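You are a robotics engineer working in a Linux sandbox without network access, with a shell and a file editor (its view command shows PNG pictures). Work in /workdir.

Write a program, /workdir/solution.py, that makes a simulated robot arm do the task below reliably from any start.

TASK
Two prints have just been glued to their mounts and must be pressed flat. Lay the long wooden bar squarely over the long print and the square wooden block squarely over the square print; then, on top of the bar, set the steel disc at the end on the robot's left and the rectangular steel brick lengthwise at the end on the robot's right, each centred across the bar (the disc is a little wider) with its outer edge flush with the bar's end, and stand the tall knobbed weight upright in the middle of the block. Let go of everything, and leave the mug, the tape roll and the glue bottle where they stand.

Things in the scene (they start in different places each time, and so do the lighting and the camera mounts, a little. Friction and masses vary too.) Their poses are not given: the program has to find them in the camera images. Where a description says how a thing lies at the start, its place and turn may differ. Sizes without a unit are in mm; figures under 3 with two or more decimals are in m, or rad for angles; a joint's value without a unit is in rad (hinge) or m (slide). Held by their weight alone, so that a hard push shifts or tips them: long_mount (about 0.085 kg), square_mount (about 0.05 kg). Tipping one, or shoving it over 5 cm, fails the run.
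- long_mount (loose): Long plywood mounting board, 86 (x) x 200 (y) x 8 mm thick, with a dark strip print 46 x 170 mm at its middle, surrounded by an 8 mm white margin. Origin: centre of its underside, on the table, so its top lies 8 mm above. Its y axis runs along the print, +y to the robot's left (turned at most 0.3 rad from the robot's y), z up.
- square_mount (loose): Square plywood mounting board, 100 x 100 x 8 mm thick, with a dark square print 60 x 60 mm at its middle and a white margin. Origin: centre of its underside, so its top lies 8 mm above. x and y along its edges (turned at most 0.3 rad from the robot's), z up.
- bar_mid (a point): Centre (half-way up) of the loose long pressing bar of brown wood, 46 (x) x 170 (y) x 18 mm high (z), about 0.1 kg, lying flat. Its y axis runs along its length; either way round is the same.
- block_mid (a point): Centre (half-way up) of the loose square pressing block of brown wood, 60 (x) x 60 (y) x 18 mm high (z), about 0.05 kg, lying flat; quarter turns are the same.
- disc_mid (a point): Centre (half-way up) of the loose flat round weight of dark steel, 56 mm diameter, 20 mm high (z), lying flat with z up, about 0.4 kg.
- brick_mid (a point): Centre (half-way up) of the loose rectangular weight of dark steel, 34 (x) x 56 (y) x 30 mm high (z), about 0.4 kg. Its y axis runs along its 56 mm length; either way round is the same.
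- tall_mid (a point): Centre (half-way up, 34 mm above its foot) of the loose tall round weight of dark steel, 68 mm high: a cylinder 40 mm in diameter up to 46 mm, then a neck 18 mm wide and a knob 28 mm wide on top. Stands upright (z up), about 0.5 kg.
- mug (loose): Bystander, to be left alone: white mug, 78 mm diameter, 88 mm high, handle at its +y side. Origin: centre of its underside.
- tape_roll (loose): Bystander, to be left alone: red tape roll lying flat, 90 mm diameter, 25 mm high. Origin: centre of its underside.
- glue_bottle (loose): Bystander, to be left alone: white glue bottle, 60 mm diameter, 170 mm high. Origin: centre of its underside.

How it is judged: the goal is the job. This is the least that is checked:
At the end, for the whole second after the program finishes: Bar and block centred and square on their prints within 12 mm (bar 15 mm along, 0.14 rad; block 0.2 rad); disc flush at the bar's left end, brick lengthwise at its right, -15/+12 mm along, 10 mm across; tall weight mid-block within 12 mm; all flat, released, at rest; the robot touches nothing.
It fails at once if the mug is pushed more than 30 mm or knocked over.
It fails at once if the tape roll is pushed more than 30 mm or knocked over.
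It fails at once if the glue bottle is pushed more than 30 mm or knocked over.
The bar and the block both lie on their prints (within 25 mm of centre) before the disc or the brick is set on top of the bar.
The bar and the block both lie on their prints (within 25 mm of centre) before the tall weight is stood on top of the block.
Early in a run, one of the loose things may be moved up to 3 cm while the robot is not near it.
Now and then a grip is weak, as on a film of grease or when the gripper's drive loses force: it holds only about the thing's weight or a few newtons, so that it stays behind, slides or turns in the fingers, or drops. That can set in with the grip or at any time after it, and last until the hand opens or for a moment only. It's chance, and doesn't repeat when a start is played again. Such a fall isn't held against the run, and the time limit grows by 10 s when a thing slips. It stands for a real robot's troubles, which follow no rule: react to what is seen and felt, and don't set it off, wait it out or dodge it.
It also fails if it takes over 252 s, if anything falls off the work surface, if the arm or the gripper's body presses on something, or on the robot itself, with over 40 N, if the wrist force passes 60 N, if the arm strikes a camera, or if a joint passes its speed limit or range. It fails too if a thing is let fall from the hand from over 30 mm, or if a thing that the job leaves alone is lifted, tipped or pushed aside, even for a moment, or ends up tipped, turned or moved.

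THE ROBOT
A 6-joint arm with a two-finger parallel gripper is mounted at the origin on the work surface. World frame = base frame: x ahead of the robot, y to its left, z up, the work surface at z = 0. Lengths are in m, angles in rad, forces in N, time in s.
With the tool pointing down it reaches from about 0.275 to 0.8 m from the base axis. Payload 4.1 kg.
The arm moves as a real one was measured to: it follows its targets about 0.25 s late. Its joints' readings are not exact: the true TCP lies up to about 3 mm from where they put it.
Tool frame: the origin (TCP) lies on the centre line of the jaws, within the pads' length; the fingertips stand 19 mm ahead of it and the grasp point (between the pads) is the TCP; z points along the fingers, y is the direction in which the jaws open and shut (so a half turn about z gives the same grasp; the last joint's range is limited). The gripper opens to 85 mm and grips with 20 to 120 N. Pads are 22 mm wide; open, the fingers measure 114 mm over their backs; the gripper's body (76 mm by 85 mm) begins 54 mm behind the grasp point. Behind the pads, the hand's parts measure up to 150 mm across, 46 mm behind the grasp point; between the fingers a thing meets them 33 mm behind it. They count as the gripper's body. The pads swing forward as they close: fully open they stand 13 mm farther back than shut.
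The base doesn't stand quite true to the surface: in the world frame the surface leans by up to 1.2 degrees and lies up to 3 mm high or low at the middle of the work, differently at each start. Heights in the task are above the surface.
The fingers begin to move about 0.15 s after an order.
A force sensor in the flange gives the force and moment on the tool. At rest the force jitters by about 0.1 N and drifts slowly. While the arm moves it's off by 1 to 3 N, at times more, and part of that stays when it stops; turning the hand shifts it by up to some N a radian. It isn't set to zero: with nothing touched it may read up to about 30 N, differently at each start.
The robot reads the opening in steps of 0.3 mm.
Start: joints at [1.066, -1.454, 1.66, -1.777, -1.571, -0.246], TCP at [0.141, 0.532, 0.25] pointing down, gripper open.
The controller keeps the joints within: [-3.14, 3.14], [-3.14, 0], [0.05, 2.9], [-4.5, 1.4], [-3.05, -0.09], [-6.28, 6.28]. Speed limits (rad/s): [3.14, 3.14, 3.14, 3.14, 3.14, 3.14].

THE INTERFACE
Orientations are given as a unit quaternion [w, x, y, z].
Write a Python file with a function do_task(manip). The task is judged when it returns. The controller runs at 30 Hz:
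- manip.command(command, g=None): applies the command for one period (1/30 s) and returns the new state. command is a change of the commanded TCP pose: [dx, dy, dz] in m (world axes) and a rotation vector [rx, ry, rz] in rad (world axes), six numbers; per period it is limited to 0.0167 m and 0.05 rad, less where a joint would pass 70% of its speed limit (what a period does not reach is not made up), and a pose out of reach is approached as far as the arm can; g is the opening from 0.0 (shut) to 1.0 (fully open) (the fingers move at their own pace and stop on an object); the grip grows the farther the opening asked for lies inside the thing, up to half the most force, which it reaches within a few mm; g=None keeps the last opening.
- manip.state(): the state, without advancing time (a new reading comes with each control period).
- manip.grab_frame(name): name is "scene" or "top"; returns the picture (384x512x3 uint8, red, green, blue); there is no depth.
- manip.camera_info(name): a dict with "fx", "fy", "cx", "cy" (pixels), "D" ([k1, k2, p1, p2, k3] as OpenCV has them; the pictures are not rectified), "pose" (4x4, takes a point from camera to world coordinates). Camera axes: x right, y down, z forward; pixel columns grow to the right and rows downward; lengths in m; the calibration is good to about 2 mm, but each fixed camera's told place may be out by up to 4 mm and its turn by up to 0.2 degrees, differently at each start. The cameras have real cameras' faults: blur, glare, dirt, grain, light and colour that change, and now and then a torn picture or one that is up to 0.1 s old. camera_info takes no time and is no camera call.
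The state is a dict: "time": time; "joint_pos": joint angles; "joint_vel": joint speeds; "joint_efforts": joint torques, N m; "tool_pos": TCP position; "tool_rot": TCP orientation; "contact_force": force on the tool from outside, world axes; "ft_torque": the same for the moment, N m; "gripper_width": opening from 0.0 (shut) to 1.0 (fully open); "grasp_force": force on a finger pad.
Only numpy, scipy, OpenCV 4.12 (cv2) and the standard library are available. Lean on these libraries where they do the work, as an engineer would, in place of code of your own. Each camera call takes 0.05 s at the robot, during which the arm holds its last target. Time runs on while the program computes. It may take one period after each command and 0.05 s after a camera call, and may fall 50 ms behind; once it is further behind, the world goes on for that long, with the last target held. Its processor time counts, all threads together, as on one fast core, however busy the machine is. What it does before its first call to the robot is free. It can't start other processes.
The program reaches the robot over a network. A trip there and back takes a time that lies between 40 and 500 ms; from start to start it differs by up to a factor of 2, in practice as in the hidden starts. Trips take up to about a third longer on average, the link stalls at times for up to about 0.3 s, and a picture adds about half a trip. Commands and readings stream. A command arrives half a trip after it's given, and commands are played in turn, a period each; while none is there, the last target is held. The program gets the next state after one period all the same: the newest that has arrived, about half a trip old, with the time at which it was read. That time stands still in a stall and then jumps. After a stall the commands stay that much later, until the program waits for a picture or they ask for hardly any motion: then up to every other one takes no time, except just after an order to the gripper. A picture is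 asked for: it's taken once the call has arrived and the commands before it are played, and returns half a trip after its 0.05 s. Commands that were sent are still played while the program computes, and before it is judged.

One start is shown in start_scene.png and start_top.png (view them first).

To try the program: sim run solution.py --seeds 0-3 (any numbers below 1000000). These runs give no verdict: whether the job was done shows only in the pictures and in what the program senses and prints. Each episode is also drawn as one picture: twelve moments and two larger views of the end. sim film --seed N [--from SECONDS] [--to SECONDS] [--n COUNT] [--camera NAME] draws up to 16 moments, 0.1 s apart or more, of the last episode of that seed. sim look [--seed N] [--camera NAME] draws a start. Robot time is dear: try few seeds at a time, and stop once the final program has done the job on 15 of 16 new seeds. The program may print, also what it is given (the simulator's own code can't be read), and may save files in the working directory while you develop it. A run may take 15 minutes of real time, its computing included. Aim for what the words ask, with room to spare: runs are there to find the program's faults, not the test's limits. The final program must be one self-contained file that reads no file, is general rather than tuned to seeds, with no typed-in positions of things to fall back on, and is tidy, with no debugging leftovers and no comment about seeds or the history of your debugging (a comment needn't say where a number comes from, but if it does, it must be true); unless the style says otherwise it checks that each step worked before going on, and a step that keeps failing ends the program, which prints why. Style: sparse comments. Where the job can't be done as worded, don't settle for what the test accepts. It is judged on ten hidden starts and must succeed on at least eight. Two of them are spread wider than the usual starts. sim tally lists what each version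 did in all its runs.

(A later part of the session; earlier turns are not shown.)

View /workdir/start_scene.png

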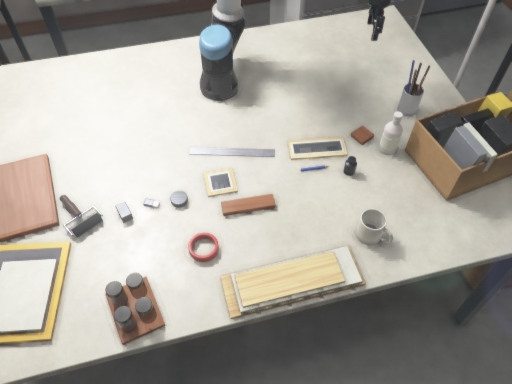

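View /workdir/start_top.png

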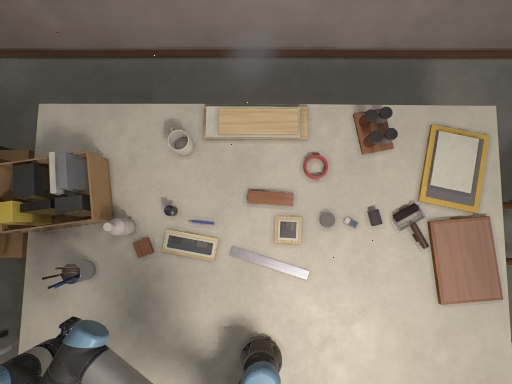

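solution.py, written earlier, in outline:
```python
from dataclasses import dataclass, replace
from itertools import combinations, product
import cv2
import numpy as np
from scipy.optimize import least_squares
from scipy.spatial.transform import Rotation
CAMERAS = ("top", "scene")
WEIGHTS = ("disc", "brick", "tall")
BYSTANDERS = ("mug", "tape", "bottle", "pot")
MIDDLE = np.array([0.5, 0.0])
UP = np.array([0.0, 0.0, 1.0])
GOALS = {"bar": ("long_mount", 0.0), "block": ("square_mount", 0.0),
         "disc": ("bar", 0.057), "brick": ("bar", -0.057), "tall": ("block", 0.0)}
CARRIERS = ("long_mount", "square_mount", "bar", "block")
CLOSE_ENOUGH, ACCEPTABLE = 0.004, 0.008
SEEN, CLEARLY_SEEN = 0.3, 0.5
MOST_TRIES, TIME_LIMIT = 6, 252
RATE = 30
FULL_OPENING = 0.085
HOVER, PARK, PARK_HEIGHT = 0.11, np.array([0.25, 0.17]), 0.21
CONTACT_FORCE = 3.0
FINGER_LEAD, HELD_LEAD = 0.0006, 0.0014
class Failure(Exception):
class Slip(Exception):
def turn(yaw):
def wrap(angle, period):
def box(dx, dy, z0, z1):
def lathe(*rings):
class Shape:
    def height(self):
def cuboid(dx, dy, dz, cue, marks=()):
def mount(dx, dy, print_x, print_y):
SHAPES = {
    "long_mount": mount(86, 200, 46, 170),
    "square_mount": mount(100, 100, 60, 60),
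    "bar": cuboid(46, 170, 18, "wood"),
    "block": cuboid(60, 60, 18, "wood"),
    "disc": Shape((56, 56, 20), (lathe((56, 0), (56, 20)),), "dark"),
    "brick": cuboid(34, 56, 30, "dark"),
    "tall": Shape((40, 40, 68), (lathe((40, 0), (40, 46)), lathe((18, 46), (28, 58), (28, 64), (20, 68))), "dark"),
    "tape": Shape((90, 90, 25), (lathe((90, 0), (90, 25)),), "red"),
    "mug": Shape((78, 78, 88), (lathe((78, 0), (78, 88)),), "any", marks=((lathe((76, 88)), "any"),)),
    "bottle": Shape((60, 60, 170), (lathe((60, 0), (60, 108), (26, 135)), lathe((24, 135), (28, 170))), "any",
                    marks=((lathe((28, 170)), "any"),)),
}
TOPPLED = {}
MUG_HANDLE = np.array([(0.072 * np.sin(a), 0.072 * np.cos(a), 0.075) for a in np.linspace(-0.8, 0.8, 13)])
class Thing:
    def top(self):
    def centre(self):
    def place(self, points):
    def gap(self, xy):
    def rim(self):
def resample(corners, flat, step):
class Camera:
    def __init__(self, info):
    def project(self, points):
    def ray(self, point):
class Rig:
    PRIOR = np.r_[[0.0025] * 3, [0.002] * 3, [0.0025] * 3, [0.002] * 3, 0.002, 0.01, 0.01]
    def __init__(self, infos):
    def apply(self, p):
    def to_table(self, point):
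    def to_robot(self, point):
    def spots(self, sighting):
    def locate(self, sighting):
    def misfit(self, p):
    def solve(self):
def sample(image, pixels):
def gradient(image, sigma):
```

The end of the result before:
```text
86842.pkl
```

```bash
cd /workdir; cat > sv.py <<'E'
import pickle,sys
from solution import *
d=pickle.load(open(sys.argv[1],'rb'));rig=Rig([d['info'][n] for n in CAMERAS])
nF,a,T,u=d['ev'][int(sys.argv[2])];rig.apply(u)
T={n:Thing(n,SHAPES[n],*v[:3]) for n,v in T.items()}
cols=[]
for c,n in zip(rig.cameras,CAMERAS):
    f=[x[2] for x in d['F'][:nF] if x[0]==n][-1];v=View(c,[f])
    p=c.project((T['bar'].centre*2+T['block'].centre)/3).astype(int);sl=np.s_[p[1]-28:p[1]+28,p[0]-70:p[0]+70]
    up=lambda im:cv2.resize(im[sl],None,fx=7,fy=7,interpolation=cv2.INTER_CUBIC)
    o=up(f*1.6).clip(0,255).astype(np.uint8);o0=o.copy()
    for t in T.values():
        for _,pt,_ in v.outline(t,1,T.values()):
            for q in (c.project(pt)-[p[0]-70,p[1]-28]+.5)*7-.5: cv2.circle(o,tuple(q.round().astype(int)),1,(0,255,0),-1)
    r,g,b=cv2.split(v.image);gr=v.image.mean(2)
    G=lambda x:np.dstack([up(x).clip(0,255).astype(np.uint8)]*3)
    cols.append(np.vstack([o0,o,G(80+(r-b)/(gr+.5)*300),G(80+(r-g)/(gr+.5)*400)]))
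cv2.imwrite('pics/a.png',np.hstack(cols)[...,::-1])
E
python3 sv.py runs/86842.pkl -1
```

View /workdir/pics/a.png

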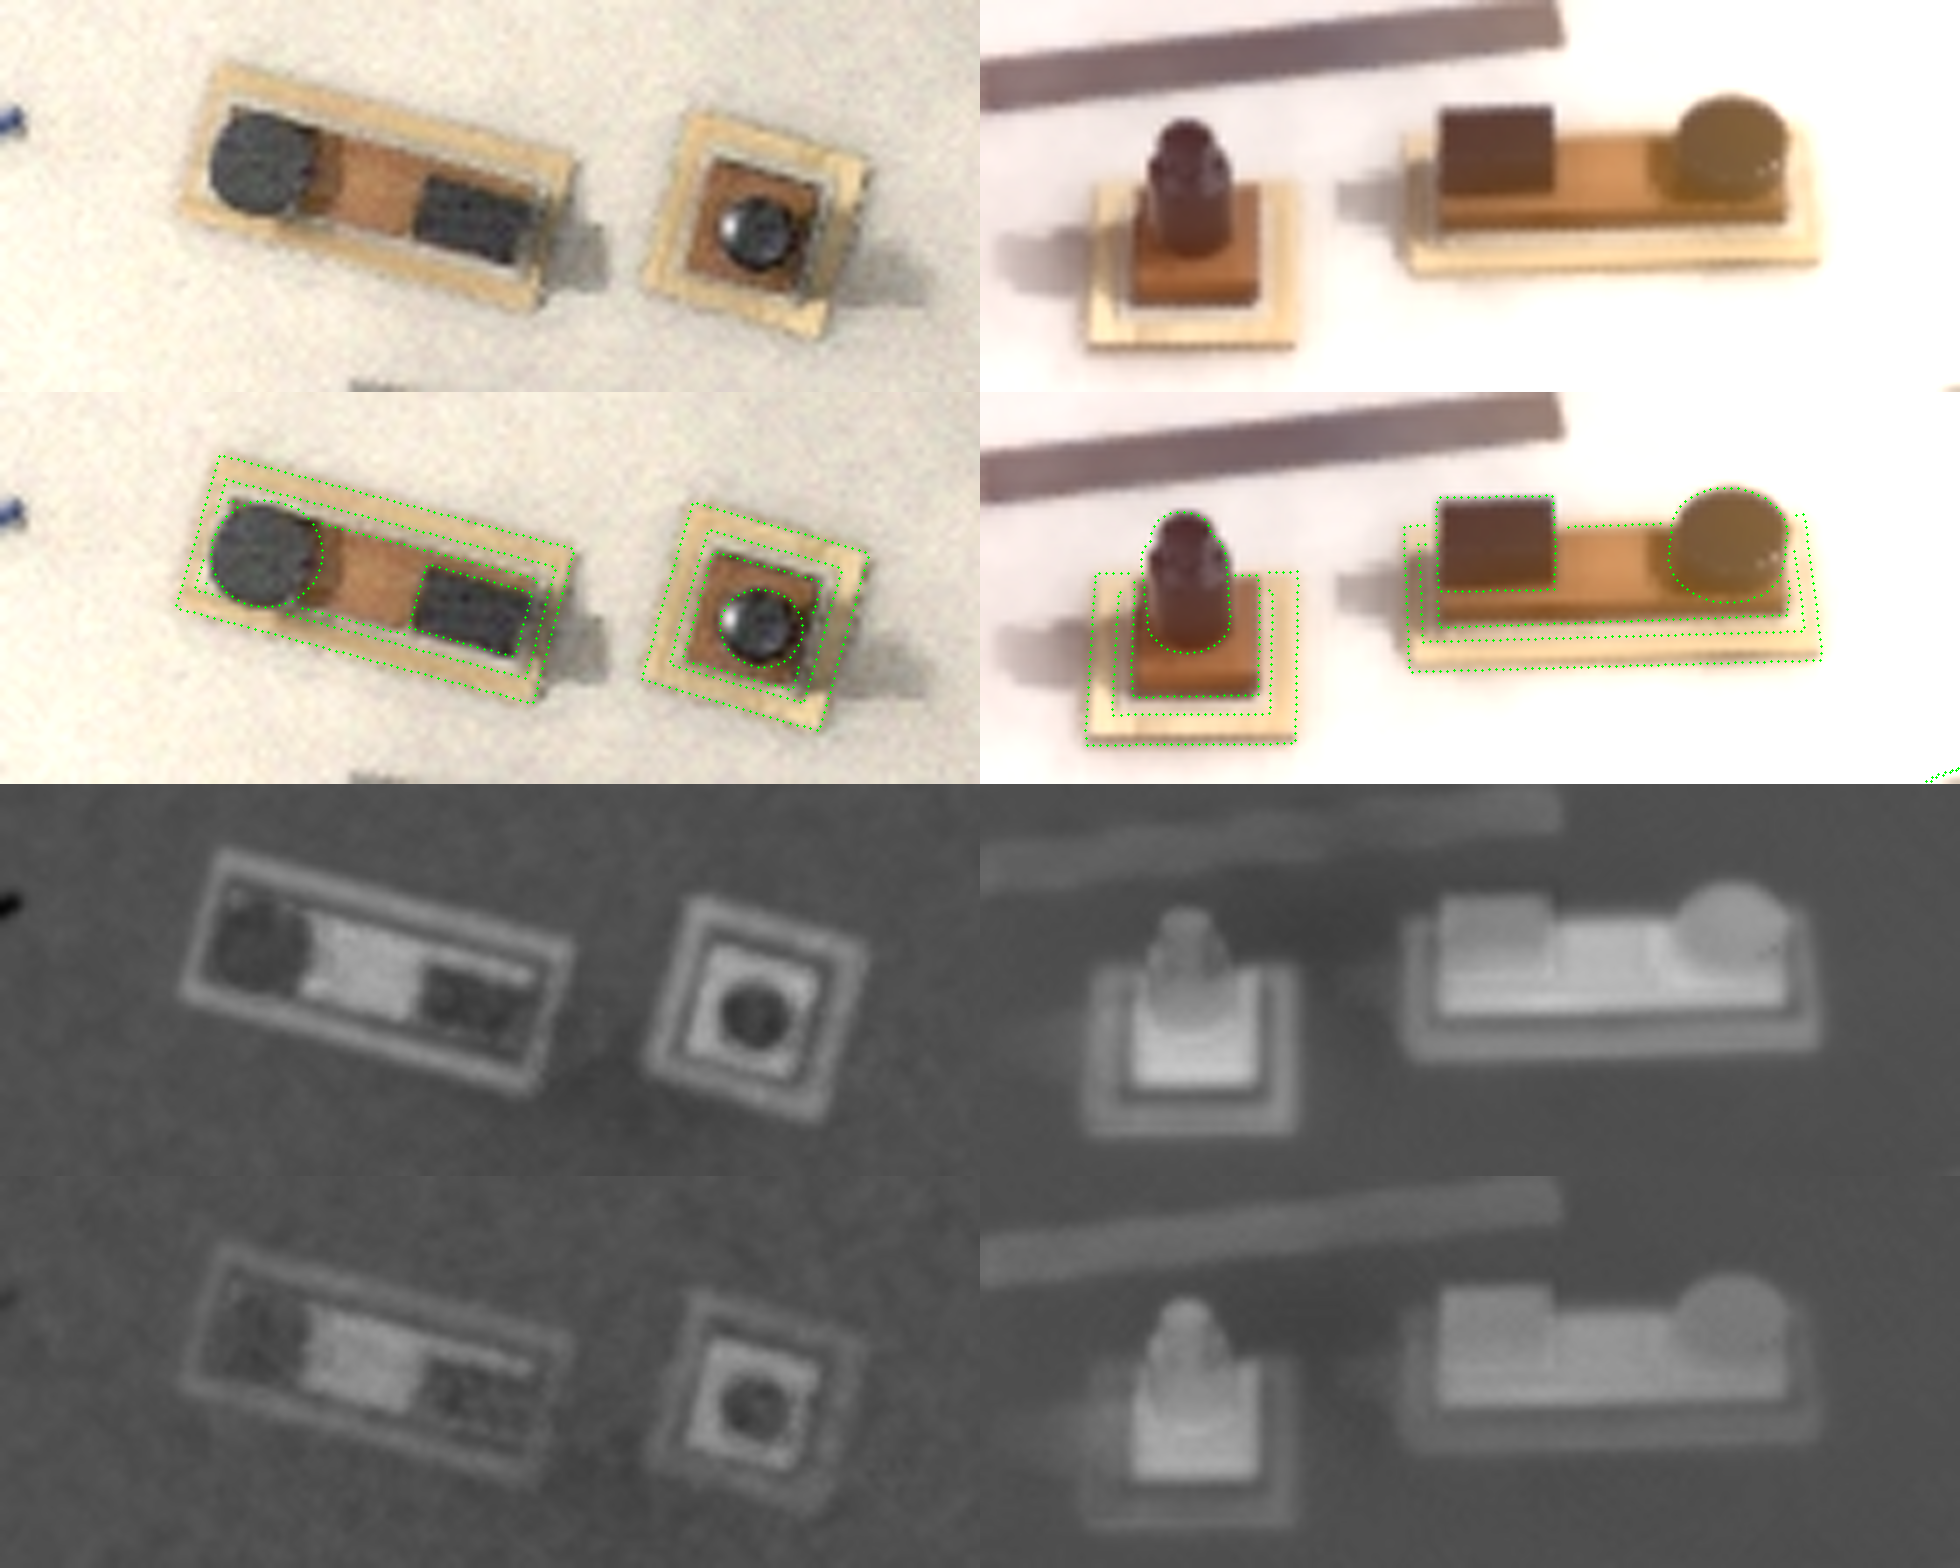

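```bash
cd /workdir; python3 - <<'E'
import pickle,numpy as np
import cv2
d=pickle.load(open('runs/86842.pkl','rb'));L=d['L']
t=np.array([l[2]['time'] for l in L]);F=np.array([l[2]['contact_force'] for l in L]);z=np.array([l[2]['tool_pos'][2] for l in L])
zc=z[0]+np.cumsum([l[0][2] for l in L]);g=np.array([l[2]['grasp_force'] for l in L])
for T in(21.6,36.3,56.1,77.2,101.6,163.4):
    i=np.searchsorted(t,T);f0=np.median(F[i-60:i-10,2]);print(T,'noise',F[i-120:i-10,2].std().round(2),(F[i-120:i-10,2].max()-f0).round(1))
    print('  F ',np.round(F[i-4:i+30:2,2]-f0).astype(int));print('  z ',np.round((z[i-4:i+30:2]-z[i])*1000,2));print('  zc',np.round((zc[i-4:i+30:2]-z[i])*1000,2))
E
```

```text
21.6 noise 0.42 2.3
  F  [3 3 4 6 6 6 6 0 1 0 0 0 0 0 1 1 0]
  z  [ 3.000e-02  2.000e-02  0.000e+00 -2.000e-02 -2.000e-02 -2.000e-02
 -3.000e-02  1.900e-01  4.600e-01  5.200e-01  6.500e-01  1.080e+00
  1.615e+01  2.019e+01  2.181e+01  2.316e+01  2.512e+01]
  zc [-0.62  1.48  0.28  0.47  1.7   5.1  10.85 17.6  23.34 26.74 27.98 28.17
 28.22 29.15 32.78 40.44 51.11]
36.3 noise 0.23 0.8
  F  [ 6 10 13 16 19 18  0  1  0  0  0  0  2  2  2  1  2]
  z  [ 0.07  0.04  0.   -0.03 -0.05 -0.03  0.16  0.29  0.31  0.38  0.39  0.4
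  0.41  0.47  0.48  0.48  0.48]
  zc [1.68 0.48 0.48 0.48 0.48 0.48 0.48 0.48 0.48 0.48 0.48 0.48 0.48 0.48
 0.48 0.52 1.19]
56.1 noise 0.28 0.7
  F  [ 6  8 11 13 14 16 19 20  6  3  1  0  0  0  0  0  0]
  z  [ 0.06  0.03  0.   -0.03 -0.05 -0.08 -0.1  -0.12  0.01  0.08  0.14  0.21
  0.22  0.24  0.26  0.27  0.28]
  zc [-1.2   1.49  0.29  0.29  0.29  0.29  0.29  0.29  0.29  0.29  0.29  0.29
  0.29  0.29  0.29  0.29  0.32]
77.2 noise 0.27 0.7
  F  [ 5  7  8 10 13 14 12  1  0  0  0  0  0  0  4  4  4]
  z  [ 0.05  0.01  0.   -0.02 -0.07 -0.07 -0.06  0.09  0.32  0.37  0.38  0.39
  0.39  0.39  0.69  0.71  0.73]
  zc [1.93 0.73 0.73 0.73 0.73 0.73 0.73 0.73 0.73 0.73 0.73 0.73 0.73 0.73
 0.73 0.73 0.77]
101.6 noise 0.28 0.8
  F  [ 3  6 10 13 15 17 20 10  0  0  0  0  0  4  4  4  4]
  z  [ 0.09  0.04  0.   -0.03 -0.05 -0.07 -0.1  -0.02  0.16  0.25  0.31  0.31
  0.31  0.33  0.52  0.55  0.56]
  zc [-1.07  1.76  1.76  0.56  0.56  0.56  0.56  0.56  0.56  0.56  0.56  0.56
  0.56  0.56  0.56  0.56  0.6 ]
163.4 noise 0.29 0.8
  F  [ 5  7  8 12 15 17 17  7  0  0  0  0  1  6  5  5  5]
  z  [ 0.04  0.02  0.   -0.04 -0.08 -0.1  -0.09 -0.01  0.12  0.32  0.32  0.29
  0.27  0.48  0.56  0.58  0.58]
  zc [1.78 1.78 0.58 0.58 0.58 0.58 0.58 0.58 0.58 0.58 0.58 0.58 0.58 0.58
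 0.58 0.58 0.79]
```

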